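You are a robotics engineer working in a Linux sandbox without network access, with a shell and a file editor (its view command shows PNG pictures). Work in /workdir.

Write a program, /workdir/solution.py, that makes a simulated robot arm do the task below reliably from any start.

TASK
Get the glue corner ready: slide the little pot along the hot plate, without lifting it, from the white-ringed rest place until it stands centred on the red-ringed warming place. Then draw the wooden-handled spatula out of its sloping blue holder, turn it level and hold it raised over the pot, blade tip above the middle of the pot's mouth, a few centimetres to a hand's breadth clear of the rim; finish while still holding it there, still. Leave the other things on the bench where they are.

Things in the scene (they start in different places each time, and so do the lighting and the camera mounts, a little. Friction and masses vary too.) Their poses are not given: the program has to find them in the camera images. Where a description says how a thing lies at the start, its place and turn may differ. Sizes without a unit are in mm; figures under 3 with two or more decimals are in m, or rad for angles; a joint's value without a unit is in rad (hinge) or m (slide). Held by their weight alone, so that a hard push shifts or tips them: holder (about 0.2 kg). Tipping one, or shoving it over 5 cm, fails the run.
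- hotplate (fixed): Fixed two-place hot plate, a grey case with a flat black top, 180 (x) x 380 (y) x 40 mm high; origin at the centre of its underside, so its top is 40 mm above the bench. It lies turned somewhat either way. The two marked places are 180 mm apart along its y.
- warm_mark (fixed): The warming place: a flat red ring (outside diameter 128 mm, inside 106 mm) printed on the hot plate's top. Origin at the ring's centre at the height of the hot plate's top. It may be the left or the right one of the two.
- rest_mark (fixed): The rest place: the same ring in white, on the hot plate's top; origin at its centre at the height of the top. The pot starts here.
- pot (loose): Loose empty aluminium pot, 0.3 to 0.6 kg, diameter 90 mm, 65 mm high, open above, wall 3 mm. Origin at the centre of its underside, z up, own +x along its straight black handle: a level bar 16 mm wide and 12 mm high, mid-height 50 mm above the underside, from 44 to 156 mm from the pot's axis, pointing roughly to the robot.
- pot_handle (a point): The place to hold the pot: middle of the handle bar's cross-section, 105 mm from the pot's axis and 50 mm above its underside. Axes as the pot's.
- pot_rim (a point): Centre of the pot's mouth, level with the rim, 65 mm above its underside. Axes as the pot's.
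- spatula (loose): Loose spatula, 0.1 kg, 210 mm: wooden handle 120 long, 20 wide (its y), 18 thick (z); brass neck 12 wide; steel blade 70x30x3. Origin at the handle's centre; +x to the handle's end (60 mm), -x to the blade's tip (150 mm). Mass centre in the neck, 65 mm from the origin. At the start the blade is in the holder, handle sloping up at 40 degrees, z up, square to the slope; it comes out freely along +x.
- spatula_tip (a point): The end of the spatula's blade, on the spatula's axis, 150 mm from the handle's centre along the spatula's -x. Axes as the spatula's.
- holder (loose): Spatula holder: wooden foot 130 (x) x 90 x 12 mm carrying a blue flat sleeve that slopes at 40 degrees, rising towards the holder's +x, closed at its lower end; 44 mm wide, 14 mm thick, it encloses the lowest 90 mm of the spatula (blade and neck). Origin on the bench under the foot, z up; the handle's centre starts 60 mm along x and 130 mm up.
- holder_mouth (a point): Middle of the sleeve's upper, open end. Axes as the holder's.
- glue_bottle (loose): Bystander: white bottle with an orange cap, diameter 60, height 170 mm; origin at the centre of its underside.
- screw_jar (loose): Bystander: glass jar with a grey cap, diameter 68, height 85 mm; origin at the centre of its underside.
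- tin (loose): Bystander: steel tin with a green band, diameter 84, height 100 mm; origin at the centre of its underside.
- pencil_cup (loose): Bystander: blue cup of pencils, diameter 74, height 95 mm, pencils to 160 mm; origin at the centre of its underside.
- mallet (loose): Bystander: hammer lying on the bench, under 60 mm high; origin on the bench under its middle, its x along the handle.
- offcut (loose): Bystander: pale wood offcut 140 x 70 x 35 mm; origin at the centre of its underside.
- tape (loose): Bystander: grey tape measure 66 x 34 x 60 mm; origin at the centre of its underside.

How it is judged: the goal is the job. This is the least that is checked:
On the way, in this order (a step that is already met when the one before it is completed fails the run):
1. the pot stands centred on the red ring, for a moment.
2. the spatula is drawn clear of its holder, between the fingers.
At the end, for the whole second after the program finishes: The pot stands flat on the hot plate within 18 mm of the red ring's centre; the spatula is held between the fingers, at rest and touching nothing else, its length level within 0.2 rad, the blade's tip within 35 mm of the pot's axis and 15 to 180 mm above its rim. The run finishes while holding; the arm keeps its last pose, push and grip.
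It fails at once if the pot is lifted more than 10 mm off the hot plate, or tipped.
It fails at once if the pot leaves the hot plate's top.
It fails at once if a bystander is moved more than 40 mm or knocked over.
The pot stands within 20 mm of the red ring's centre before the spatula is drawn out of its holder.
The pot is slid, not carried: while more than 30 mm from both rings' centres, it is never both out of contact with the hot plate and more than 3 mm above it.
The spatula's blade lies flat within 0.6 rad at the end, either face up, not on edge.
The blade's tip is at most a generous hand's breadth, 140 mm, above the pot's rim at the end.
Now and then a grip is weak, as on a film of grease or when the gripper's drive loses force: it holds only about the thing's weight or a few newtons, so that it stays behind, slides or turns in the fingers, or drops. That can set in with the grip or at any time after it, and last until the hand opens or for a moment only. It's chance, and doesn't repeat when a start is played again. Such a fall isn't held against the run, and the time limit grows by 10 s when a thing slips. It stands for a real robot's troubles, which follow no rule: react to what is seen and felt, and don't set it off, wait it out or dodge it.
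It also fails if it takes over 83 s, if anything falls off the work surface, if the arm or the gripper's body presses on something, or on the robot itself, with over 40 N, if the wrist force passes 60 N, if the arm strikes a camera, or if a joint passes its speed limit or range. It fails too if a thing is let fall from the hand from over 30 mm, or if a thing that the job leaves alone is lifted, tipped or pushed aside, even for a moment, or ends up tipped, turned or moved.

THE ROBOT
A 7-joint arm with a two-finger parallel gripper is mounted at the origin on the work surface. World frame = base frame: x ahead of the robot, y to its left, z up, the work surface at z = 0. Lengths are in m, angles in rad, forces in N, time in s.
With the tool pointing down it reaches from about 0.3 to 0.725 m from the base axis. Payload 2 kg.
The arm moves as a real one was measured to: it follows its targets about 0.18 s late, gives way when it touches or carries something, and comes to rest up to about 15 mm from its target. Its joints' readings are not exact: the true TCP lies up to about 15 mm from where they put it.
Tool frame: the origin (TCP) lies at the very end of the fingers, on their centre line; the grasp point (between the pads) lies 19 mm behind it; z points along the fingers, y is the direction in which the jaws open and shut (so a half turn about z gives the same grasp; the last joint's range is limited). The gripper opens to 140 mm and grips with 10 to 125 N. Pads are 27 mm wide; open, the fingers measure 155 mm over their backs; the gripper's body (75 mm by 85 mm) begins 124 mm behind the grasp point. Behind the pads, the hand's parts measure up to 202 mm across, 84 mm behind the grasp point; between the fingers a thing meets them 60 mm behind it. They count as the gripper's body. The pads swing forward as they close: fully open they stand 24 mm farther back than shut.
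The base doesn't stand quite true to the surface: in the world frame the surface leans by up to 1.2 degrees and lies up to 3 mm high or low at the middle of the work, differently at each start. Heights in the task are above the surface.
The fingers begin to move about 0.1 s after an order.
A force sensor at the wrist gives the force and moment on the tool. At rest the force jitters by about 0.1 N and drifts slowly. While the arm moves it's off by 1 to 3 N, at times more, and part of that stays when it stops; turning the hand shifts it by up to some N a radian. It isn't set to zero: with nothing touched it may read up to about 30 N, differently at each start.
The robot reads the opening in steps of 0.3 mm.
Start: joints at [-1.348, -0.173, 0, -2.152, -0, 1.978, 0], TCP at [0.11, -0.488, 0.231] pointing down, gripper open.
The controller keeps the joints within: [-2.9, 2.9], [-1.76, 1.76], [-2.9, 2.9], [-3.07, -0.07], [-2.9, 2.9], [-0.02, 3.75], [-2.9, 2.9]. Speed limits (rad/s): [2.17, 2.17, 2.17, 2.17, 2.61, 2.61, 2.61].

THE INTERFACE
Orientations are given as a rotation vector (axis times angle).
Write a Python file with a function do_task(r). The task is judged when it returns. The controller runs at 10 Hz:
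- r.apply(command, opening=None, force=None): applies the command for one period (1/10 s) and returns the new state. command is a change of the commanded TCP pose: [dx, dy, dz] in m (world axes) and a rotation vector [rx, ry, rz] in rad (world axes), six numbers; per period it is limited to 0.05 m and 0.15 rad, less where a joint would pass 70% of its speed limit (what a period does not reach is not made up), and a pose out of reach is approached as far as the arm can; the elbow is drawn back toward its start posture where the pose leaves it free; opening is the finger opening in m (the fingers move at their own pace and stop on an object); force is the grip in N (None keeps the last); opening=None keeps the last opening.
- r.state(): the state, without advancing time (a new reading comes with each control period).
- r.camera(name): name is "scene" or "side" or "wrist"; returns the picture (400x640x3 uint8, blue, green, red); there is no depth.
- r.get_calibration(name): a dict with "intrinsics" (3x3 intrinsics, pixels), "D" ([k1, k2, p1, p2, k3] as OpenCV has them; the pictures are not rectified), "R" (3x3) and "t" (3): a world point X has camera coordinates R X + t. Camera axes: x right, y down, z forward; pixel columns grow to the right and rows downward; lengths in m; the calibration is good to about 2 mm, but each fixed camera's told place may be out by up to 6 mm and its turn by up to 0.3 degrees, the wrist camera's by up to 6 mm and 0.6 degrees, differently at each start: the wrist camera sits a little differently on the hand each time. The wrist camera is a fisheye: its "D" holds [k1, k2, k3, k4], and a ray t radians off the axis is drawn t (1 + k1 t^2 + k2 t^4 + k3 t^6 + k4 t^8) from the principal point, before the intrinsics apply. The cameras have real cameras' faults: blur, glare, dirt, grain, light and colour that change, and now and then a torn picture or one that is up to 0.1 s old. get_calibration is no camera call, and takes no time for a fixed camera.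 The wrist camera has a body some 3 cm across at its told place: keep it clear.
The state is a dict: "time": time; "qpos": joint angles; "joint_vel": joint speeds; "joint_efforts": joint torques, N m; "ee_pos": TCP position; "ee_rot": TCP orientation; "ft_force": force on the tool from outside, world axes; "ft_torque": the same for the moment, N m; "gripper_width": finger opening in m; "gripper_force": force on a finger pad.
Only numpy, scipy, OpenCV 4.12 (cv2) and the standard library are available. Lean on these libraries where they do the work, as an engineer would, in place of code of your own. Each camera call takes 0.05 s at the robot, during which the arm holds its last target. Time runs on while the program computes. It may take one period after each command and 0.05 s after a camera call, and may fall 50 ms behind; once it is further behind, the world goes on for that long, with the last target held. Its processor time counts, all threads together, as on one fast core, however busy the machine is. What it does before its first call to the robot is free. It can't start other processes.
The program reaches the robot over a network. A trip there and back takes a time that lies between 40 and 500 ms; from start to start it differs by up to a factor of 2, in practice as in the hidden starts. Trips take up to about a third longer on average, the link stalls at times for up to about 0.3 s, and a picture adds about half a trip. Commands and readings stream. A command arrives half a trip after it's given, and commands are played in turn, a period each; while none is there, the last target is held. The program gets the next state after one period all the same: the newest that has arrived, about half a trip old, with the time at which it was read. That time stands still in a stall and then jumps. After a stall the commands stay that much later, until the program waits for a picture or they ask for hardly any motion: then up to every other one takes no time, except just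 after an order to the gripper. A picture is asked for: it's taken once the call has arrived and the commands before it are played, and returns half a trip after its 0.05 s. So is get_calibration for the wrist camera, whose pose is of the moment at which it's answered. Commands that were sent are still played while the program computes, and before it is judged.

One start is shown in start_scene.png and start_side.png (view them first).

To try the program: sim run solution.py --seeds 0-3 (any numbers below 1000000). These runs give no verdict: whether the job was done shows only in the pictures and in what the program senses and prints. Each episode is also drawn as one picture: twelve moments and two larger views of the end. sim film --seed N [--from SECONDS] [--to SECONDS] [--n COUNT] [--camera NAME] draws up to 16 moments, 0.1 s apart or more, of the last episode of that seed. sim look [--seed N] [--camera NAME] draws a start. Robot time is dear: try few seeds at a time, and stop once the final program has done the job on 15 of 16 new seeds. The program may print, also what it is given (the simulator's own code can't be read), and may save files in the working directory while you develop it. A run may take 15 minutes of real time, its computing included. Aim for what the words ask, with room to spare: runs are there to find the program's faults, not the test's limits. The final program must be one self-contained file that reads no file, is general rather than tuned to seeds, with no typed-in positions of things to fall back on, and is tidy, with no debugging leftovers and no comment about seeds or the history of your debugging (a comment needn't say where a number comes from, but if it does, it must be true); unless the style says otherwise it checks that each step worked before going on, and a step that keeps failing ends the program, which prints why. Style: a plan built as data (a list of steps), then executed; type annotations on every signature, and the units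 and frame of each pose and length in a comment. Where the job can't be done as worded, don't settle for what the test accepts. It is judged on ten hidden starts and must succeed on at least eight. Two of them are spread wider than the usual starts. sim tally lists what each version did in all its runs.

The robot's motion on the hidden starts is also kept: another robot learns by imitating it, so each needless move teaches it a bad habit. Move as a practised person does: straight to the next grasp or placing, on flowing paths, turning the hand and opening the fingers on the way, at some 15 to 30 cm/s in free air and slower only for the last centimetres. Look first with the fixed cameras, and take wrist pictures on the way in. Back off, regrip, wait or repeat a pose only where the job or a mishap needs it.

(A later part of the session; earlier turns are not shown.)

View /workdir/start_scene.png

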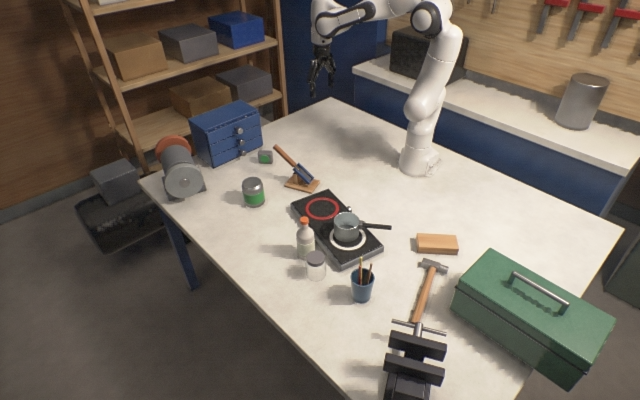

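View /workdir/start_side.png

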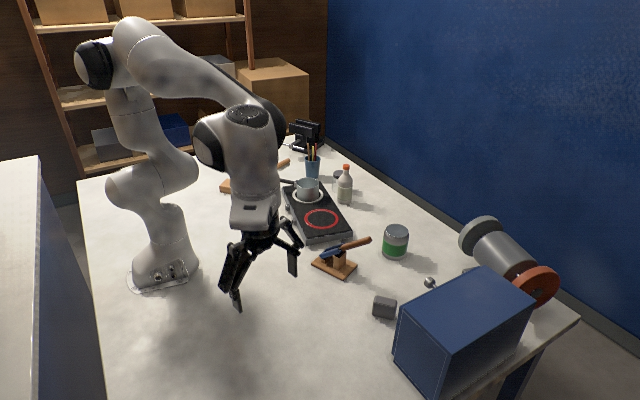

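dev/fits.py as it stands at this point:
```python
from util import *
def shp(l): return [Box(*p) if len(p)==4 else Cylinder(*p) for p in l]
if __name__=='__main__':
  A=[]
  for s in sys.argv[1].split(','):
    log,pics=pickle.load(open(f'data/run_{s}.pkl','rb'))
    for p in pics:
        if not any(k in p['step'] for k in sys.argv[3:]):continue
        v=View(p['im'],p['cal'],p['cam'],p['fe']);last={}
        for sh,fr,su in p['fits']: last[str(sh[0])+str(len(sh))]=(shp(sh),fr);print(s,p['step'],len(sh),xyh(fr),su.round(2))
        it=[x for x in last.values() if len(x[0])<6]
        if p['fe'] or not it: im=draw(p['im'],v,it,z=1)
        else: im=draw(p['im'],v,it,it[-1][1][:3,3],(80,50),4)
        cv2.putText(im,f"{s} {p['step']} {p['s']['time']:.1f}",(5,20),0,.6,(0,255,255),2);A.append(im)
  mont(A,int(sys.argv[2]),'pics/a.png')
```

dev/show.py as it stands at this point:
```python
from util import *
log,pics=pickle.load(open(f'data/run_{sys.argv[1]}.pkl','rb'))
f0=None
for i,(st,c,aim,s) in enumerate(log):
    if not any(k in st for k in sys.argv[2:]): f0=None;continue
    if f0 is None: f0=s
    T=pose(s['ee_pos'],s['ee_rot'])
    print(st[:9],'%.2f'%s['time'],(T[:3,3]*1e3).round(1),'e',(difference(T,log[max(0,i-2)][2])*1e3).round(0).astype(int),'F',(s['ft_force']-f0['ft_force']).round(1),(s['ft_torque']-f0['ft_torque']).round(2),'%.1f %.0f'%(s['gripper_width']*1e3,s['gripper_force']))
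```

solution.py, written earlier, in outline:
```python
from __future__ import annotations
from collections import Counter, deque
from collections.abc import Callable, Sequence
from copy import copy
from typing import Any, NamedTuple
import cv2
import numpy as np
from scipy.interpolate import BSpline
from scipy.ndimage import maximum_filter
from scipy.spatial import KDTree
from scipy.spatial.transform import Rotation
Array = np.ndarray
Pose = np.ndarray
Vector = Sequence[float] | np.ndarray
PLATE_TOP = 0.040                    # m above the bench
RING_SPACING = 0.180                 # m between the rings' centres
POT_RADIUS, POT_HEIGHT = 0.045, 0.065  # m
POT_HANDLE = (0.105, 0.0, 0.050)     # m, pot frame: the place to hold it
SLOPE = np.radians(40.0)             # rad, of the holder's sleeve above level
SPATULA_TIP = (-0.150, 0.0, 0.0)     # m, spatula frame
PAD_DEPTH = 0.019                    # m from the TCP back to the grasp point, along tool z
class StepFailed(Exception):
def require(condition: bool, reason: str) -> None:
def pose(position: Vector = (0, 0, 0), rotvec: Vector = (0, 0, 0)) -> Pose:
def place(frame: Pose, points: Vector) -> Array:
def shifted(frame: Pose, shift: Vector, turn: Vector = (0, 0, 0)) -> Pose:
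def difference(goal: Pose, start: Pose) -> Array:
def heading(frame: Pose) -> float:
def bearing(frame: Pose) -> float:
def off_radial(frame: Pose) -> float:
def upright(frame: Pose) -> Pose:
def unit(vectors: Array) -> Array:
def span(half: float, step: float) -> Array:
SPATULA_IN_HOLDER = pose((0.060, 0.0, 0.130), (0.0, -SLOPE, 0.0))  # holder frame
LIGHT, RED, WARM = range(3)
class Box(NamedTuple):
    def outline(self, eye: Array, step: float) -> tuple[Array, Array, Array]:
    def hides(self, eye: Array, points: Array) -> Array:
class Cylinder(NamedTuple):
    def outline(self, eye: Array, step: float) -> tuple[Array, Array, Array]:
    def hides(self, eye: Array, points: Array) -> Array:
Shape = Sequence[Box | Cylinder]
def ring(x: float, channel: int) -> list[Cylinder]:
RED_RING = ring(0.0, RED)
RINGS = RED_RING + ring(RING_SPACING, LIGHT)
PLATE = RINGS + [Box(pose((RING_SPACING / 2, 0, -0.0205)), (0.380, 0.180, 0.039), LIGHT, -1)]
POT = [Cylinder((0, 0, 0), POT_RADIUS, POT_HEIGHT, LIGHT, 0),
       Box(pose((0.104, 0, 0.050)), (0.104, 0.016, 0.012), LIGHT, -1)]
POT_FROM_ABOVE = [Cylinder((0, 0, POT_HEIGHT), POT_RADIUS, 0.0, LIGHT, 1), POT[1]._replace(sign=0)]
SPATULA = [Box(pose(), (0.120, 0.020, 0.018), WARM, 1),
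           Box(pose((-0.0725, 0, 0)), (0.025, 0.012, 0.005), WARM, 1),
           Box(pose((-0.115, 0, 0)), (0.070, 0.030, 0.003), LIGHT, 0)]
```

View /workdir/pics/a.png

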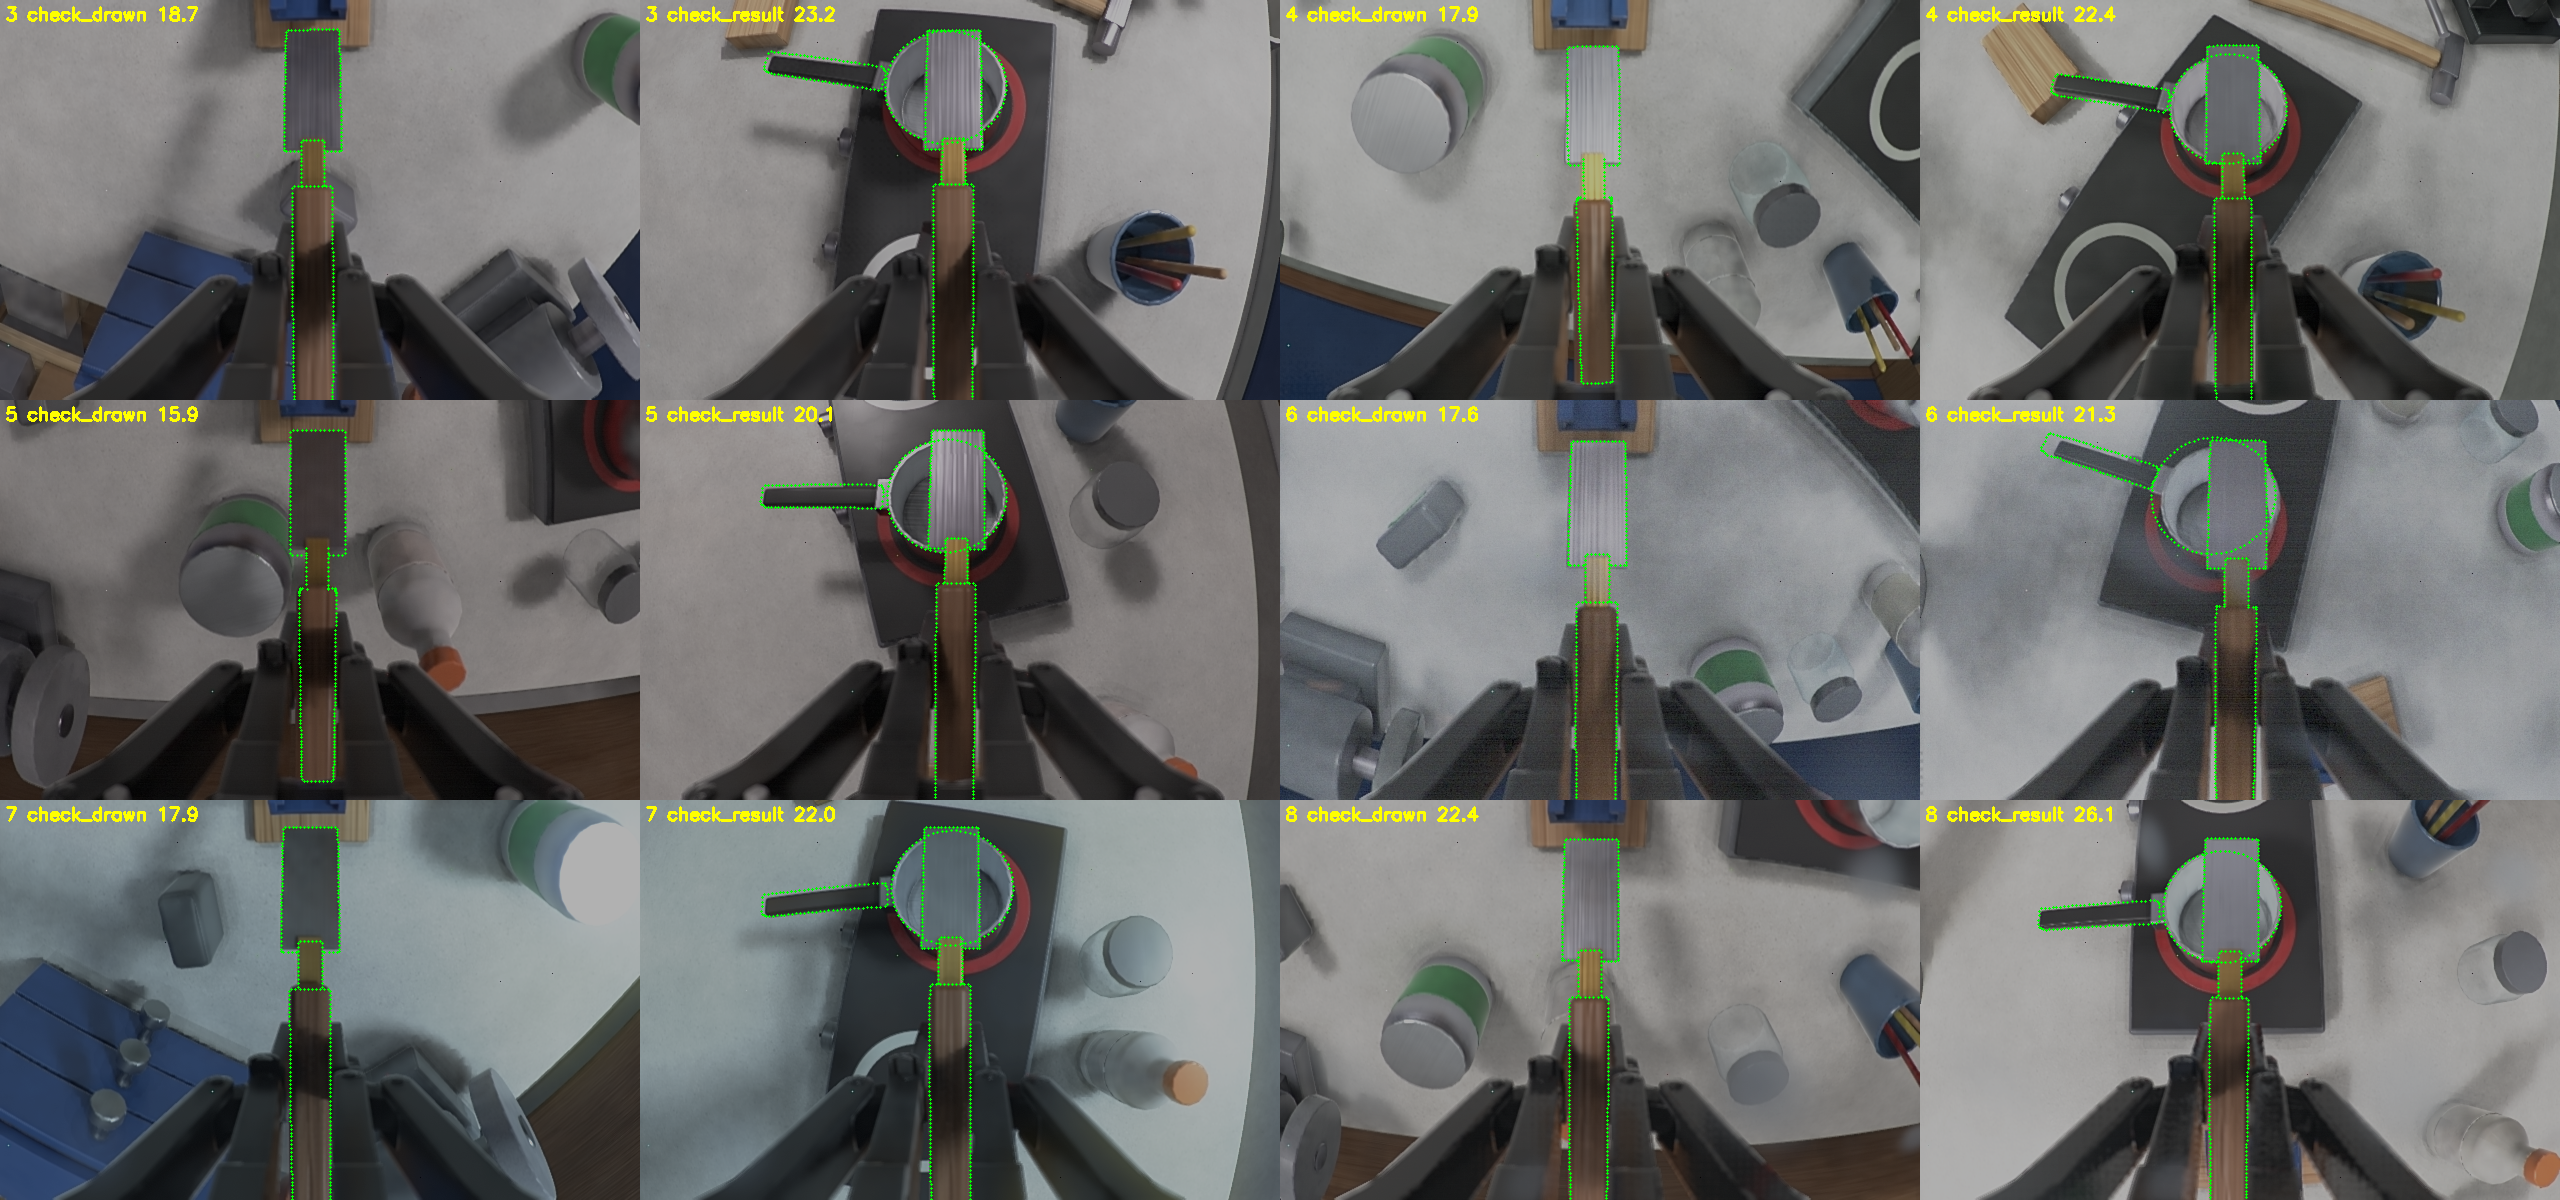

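```bash
cd /workdir; cat > dev/acc.py <<'E'
from fits import *
sys.path.insert(0,'/workdir')
import solution as S
for s in sys.argv[1:]:
    log,pics=pickle.load(open(f'data/run_{s}.pkl','rb'))
    c=[p for p in pics if p['step']=='check_pot'];e=[p for p in pics if p['step']=='check_result'][-1]
    v=View(e['im'],e['cal'],e['cam'],True);J=e['job']
    ring=v.fit(RED_RING,v.search(RED_RING,[J['plate']],grid(.03,.03,.003),3.),(.02,.02,.01,0,0,0),6)
    p0=J['pot'].copy();p0[:3,3]=ring.frame[:3,3]
    pot=v.fit(POT_FROM_ABOVE,v.search(POT_FROM_ABOVE,turns(p0,.06,.03),grid(.02,.02,.002),2.),(.02,.02,0,0,0,.1),6)
    m=lambda x:(x*1e3).round(0).astype(int)
    out=f'{s} '
    for q in (c[0],c[-1]) if len(c)>1 else c:
        T=pose(q['s']['ee_pos'],q['s']['ee_rot'])
        out+=f" kin{m((T@q['job']['held'])[:2,3]-q['job']['plate'][:2,3])} scene{m(q['fits'][-1][1][:2,3]-J['seen_plate'][:2,3])}"
    T=pose(e['s']['ee_pos'],e['s']['ee_rot'])
    sp=[p for p in pics if p['step']=='sight_pot'][0]
    dw=sp['fits'][2][1][:2,3]-sp['fits'][1][1][:2,3];ds=sp['job']['seen_plate'][:2,3]-sp['job']['seen_pot'][:2,3]
    print(out,'wrist',m(pot.frame[:2,3]-ring.frame[:2,3]),'| slide',m(ds),'w-s',m(dw-ds),'| ring end-first',m(ring.frame[:3,3]-J['plate'][:3,3]),'track',m(difference(T,log[-1][2])),'held',m(difference(J['held'],J['gripped'])),'t',round(e['s']['time'],1))
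E
python3 dev/acc.py 3 4 5 6 7 8; python3 dev/show.py 8 grip_pot slide | head -50; python3 - <<'E'
import pickle,itertools
for s in range(3,9):
    log,_=pickle.load(open(f'/workdir/data/run_{s}.pkl','rb'))
    print([(k[:9],len(list(g))) for k,g in itertools.groupby(l[0] for l in log)],min(l[3]['qpos'][3] for l in log).round(2),log[-1][3]['qpos'].round(1))
E
```

```text
3  kin[ 4 -3] scene[ 1 -7] wrist [-3 -7] | slide [-30 186] w-s [2 0] | ring end-first [-1 -5 -4] track [ 0  1  0 -2  2 -1] held [ -3   0   0   0 -30  -3] t 23.2
4  kin[3 1] scene[2 1] wrist [ 1 -2] | slide [24 86] w-s [-1  0] | ring end-first [ -2 -10  -6] track [-2  1 -1 -4  1  2] held [ 3  0  3  0  5 -3] t 22.4
5  kin[0 0] scene[5 3] wrist [1 0] | slide [  20 -103] w-s [ 0 -1] | ring end-first [-8 -9 -8] track [-2  1  0 -3 -1  6] held [  2   0   1   0 -46   9] t 20.1
6  kin[0 1] scene[ 6 -4] wrist [ 7 -4] | slide [-102 -159] w-s [ 3 -1] | ring end-first [-17  -5  -6] track [  2  -1   6 -10   8  28] held [  1   0   2   0 -25   8] t 21.3
7  kin[ 2 -3] scene[-1 -6] wrist [-4 -4] | slide [ 12 154] w-s [2 2] | ring end-first [ 1 -9 -6] track [-2  2  1 -2 -1  1] held [ -2   0   2   0 -68  -4] t 22.0
8  kin[0 3] scene[9 6] kin[2 0] scene[5 2] wrist [ 0 -3] | slide [ -12 -185] w-s [4 1] | ring end-first [-5 -9 -4] track [  1   0   9 -10   3  22] held [  0   0  -1   0 -31   8] t 26.1
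grip_pot 5.88 [367.  227.1 156.9] e [ 1  1  1 11  4 -2] F [0. 0. 0.] [0. 0. 0.] 75.1 0
grip_pot 5.99 [366.8 227.1 156.6] e [ 1  1  1 10  5 -2] F [ 0.2 -0.3 -0.2] [0.01 0.   0.  ] 75.1 0
grip_pot 6.09 [367.3 227.2 155.8] e [ 1  1  0  9  5 -1] F [-0.5 -0.6  0.4] [-0.    0.03 -0.01] 75.1 0
grip_pot 6.18 [369.1 228.  153. ] e [ 3  2 -2  9  3  0] F [0.  0.8 0.9] [ 0.01  0.02 -0.01] 75.1 0
grip_pot 6.29 [371.6 229.1 144.7] e [ 5  3 -1  9  2  0] F [0.2 0.3 0.6] [ 0.03 -0.   -0.01] 75.1 0
grip_pot 6.39 [372.8 229.  132.7] e [ 5  4 -1  8  4  0] F [0.3 0.5 0.2] [ 0.02 -0.01 -0.01] 75.1 0
grip_pot 6.49 [372.9 228.4 118.9] e [ 5  4 -2  7  7 -1] F [ 0.7 -0.1  0.8] [ 0.01 -0.02 -0.  ] 75.1 0
grip_pot 6.59 [372.2 227.6 105.3] e [ 4  3 -3  6  9 -1] F [ 1.6  0.4 -0.4] [ 0.01 -0.02 -0.01] 75.1 0
grip_pot 6.69 [371.4 226.8  92.9] e [ 3  2 -3  5 11 -1] F [ 1.1  1.  -1.7] [ 0.02 -0.02 -0.01] 75.1 0
grip_pot 6.79 [370.1 226.1  82.9] e [ 2  2 -1  3 12 -1] F [-0.1  0.7 -0.6] [ 0.01 -0.01 -0.  ] 75.1 0
grip_pot 6.89 [368.8 225.7  77.4] e [ 0  2  2  3 14 -1] F [ 0.1  0.1 -0.2] [ 0.01 -0.01 -0.01] 75.1 0
grip_pot 6.99 [368.3 225.5  76. ] e [ 0  1  2  2 13 -1] F [ 0.4  0.2 -0. ] [-0.01  0.01 -0.01] 75.1 0
grip_pot 7.08 [368.5 225.8  76.1] e [ 0  2  2  2 11 -1] F [ 0.4  0.6 -0.4] [ 0.03 -0.02  0.  ] 68.9 0
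grip_pot 7.19 [368.8 226.   76.2] e [0 2 2 2 9 0] F [ 0.1  0.4 -0.2] [ 0.03 -0.02 -0.  ] 42.2 0
grip_pot 7.29 [368.9 225.8  75.9] e [0 2 2 2 8 0] F [ 0.4  0.3 -0.6] [ 0.03 -0.01 -0.  ] 17.1 0
grip_pot 7.39 [369.2 226.   76.1] e [ 1  2  2  2  6 -1] F [-0.1 -0.2  0.9] [-0.01  0.09 -0.01] 14.1 42
grip_pot 7.49 [369.2 225.9  76.1] e [1 2 2 2 6 0] F [0.1 0.3 1.2] [ 0.04  0.07 -0.01] 14.1 42
slide_pot 7.59 [369.2 225.9  76.1] e [1 2 2 2 5 0] F [0.5 0.4 0.7] [0.1  0.01 0.01] 14.1 42
slide_pot 7.69 [369.2 225.8  76.1] e [1 2 2 2 5 0] F [0.2 0.6 0.8] [0.18 0.06 0.03] 14.1 42
slide_pot 7.79 [369.1 225.4  75.9] e [ 0 -1  0  1  0  0] F [-0.5  2.6  2.7] [0.58 0.29 0.1 ] 14.1 42
slide_pot 7.89 [370.1 223.1  75.7] e [ 1 -2  0  3  0 -6] F [-0.6  3.5  3.3] [0.85 0.23 0.14] 14.1 42
slide_pot 7.99 [372.2 215.8  75.6] e [  3   0   0   3  -2 -17] F [0.3 3.3 4.1] [0.85 0.08 0.13] 14.1 42
slide_pot 8.09 [373.9 204.5  75.5] e [  6   2   0   1  -3 -25] F [0.  3.9 2.9] [ 0.73 -0.02  0.12] 14.1 42
slide_pot 8.18 [374.4 193.   75.6] e [  7   3   0   1  -3 -29] F [-1.5  0.9  2.8] [ 0.67 -0.08  0.1 ] 14.1 42
slide_pot 8.29 [373.7 179.2  75.6] e [  7   2   0   0  -3 -29] F [0.8 1.3 3.2] [ 0.63 -0.1   0.1 ] 14.1 42
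slide_pot 8.39 [372.3 166.8  75.6] e [  6   2  -1   0  -3 -27] F [0.2 1.9 1.9] [ 0.65 -0.09  0.1 ] 14.1 42
slide_pot 8.49 [370.5 154.3  75.6] e [  4   2  -1  -1  -3 -24] F [0.4 3.3 1.2] [ 0.64 -0.08  0.1 ] 14.1 42
slide_pot 8.59 [368.8 141.5  75.6] e [  3   2  -1  -1  -3 -21] F [0.3 2.5 3. ] [ 0.64 -0.05  0.11] 14.1 42
slide_pot 8.69 [367.3 128.5  75.6] e [  2   2  -2  -1  -4 -17] F [1.2 1.9 2.4] [ 0.63 -0.04  0.1 ] 14.1 42
slide_pot 8.79 [366.  115.5  75.5] e [  1   1  -2  -1  -4 -15] F [0.1 3.1 2.5] [ 0.64 -0.02  0.1 ] 14.1 42
slide_pot 8.89 [364.9 102.4  75.5] e [  1   1  -2  -1  -5 -12] F [1.7 2.4 1.6] [ 0.63 -0.    0.09] 14.1 42
slide_pot 8.99 [364.1  89.4  75.4] e [  1   1  -2  -1  -6 -10] F [1.3 2.  2.2] [0.63 0.02 0.1 ] 14.1 42
slide_pot 9.08 [363.5  77.4  75.4] e [ 1  1 -2 -1 -7 -8] F [-0.3  2.   3.6] [0.63 0.03 0.1 ] 14.1 42
slide_pot 9.19 [363.   63.6  75.3] e [ 1  0 -2 -1 -8 -6] F [-0.5  2.2  1.2] [0.54 0.02 0.1 ] 14.1 42
slide_pot 9.29 [362.5  53.2  75.3] e [ 1  3 -2 -1 -8 -6] F [0.8 0.8 2.4] [0.37 0.01 0.06] 14.1 42
slide_pot 9.39 [362.   47.7  75.2] e [ 1  6 -2  0 -9 -5] F [1.1 0.7 1.8] [ 0.35 -0.04  0.06] 14.1 42
slide_pot 9.49 [361.6  46.6  75.2] e [ 0  6 -3  0 -9 -3] F [0.6 1.7 0.9] [ 0.27 -0.29  0.06] 14.1 42
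slide_pot 9.55 [361.6  46.6  75.2] e [ 0  6 -3  0 -9 -2] F [0.4 1.7 1.1] [ 0.25 -0.2   0.04] 14.1 42
slide_pot 9.69 [361.7  46.5  75.2] e [ 0  6 -3  0 -9  0] F [0.2 1.6 1.5] [ 0.33 -0.04  0.05] 14.1 42
slide_pot 9.79 [361.6  46.3  75.2] e [ 0  6 -3  0 -9  1] F [0.1 1.9 2.5] [0.51 0.08 0.07] 14.1 42
slide_pot 9.89 [361.5  46.   75.2] e [ 0  6 -3  0 -8  3] F [0.1 2.2 2.4] [0.64 0.07 0.1 ] 14.1 42
slide_pot 9.99 [361.6  45.3  75.2] e [ 0  5 -3  0 -8  5] F [0.1 2.2 2.3] [0.64 0.05 0.1 ] 14.1 42
slide_pot 10.09 [361.6  44.3  75.2] e [ 0  4 -3  0 -8  5] F [-0.1  2.5  2.6] [0.64 0.03 0.11] 14.1 42
grip_pot 12.83 [362.3  38.6 161.8] e [-7 -3 -1 -4 -6 -2] F [0. 0. 0.] [0. 0. 0.] 75.1 0
grip_pot 12.93 [362.5  38.7 161.6] e [-7 -3 -1 -4 -5 -2] F [ 0.1  0.2 -0.4] [-0.01  0.01 -0.01] 75.1 0
grip_pot 13.03 [362.4  38.7 160.7] e [-7 -3 -2 -5 -3 -1] F [-0.1 -0.3 -0.9] [-0.01  0.03 -0.01] 75.1 0
grip_pot 13.13 [363.2  38.8 157.8] e [-6 -3 -3 -6  0  0] F [-0.  -0.1 -0.1] [ 0.    0.03 -0.  ] 75.1 0
grip_pot 13.23 [365.7  38.8 151.6] e [-3 -3 -1 -7  1  5] F [-0.5 -0.8 -0.4] [ 0.01 -0.03  0.  ] 75.1 0
grip_pot 13.32 [367.2  38.6 142.1] e [ 1 -3  1 -8  3 11] F [-0.2  1.7  0.9] [ 0.02 -0.04  0.  ] 75.1 0
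grip_pot 13.43 [367.7  38.2 128.4] e [ 3 -3 -1 -9  6 16] F [-0.7 -0.2  0.4] [ 0.01 -0.03  0.  ] 75.1 0
[('reach_pot', 38), ('grip_pot', 18), ('slide_pot', 32), ('reach_hol', 45), ('grip_spat', 20), ('draw_spat', 12), ('present_s', 44)] -2.5 [-0.1  0.4  0.2 -1.6  0.3  2.   1.3]
[('reach_pot', 43), ('grip_pot', 18), ('slide_pot', 24), ('reach_hol', 40), ('grip_spat', 19), ('draw_spat', 12), ('present_s', 41)] -2.56 [ 0.1  0.4  0.1 -1.7  0.3  1.9  1.2]
[('reach_pot', 40), ('grip_pot', 18), ('slide_pot', 15), ('reach_hol', 31), ('grip_spat', 19), ('draw_spat', 12), ('present_s', 39)] -2.53 [-0.2  0.2 -0.  -1.8  0.3  2.   1.2]
[('reach_pot', 37), ('grip_pot', 18), ('slide_pot', 29), ('reach_hol', 34), ('grip_spat', 22), ('draw_spat', 12), ('present_s', 34)] -2.81 [-0.4 -0.1 -0.2 -2.3  0.3  2.   1.1]
[('reach_pot', 37), ('grip_pot', 18), ('slide_pot', 26), ('reach_hol', 44), ('grip_spat', 20), ('draw_spat', 12), ('present_s', 39)] -2.47 [-0.2  0.3  0.1 -1.8  0.3  2.   1.3]
[('reach_pot', 43), ('grip_pot', 17), ('slide_pot', 26), ('return_to', 18), ('grip_pot', 18), ('slide_pot', 11), ('reach_hol', 30), ('grip_spat', 19), ('draw_spat', 12), ('present_s', 33)] -2.81 [-0.2 -0.1 -0.1 -2.3  0.3  2.   1.1]
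```

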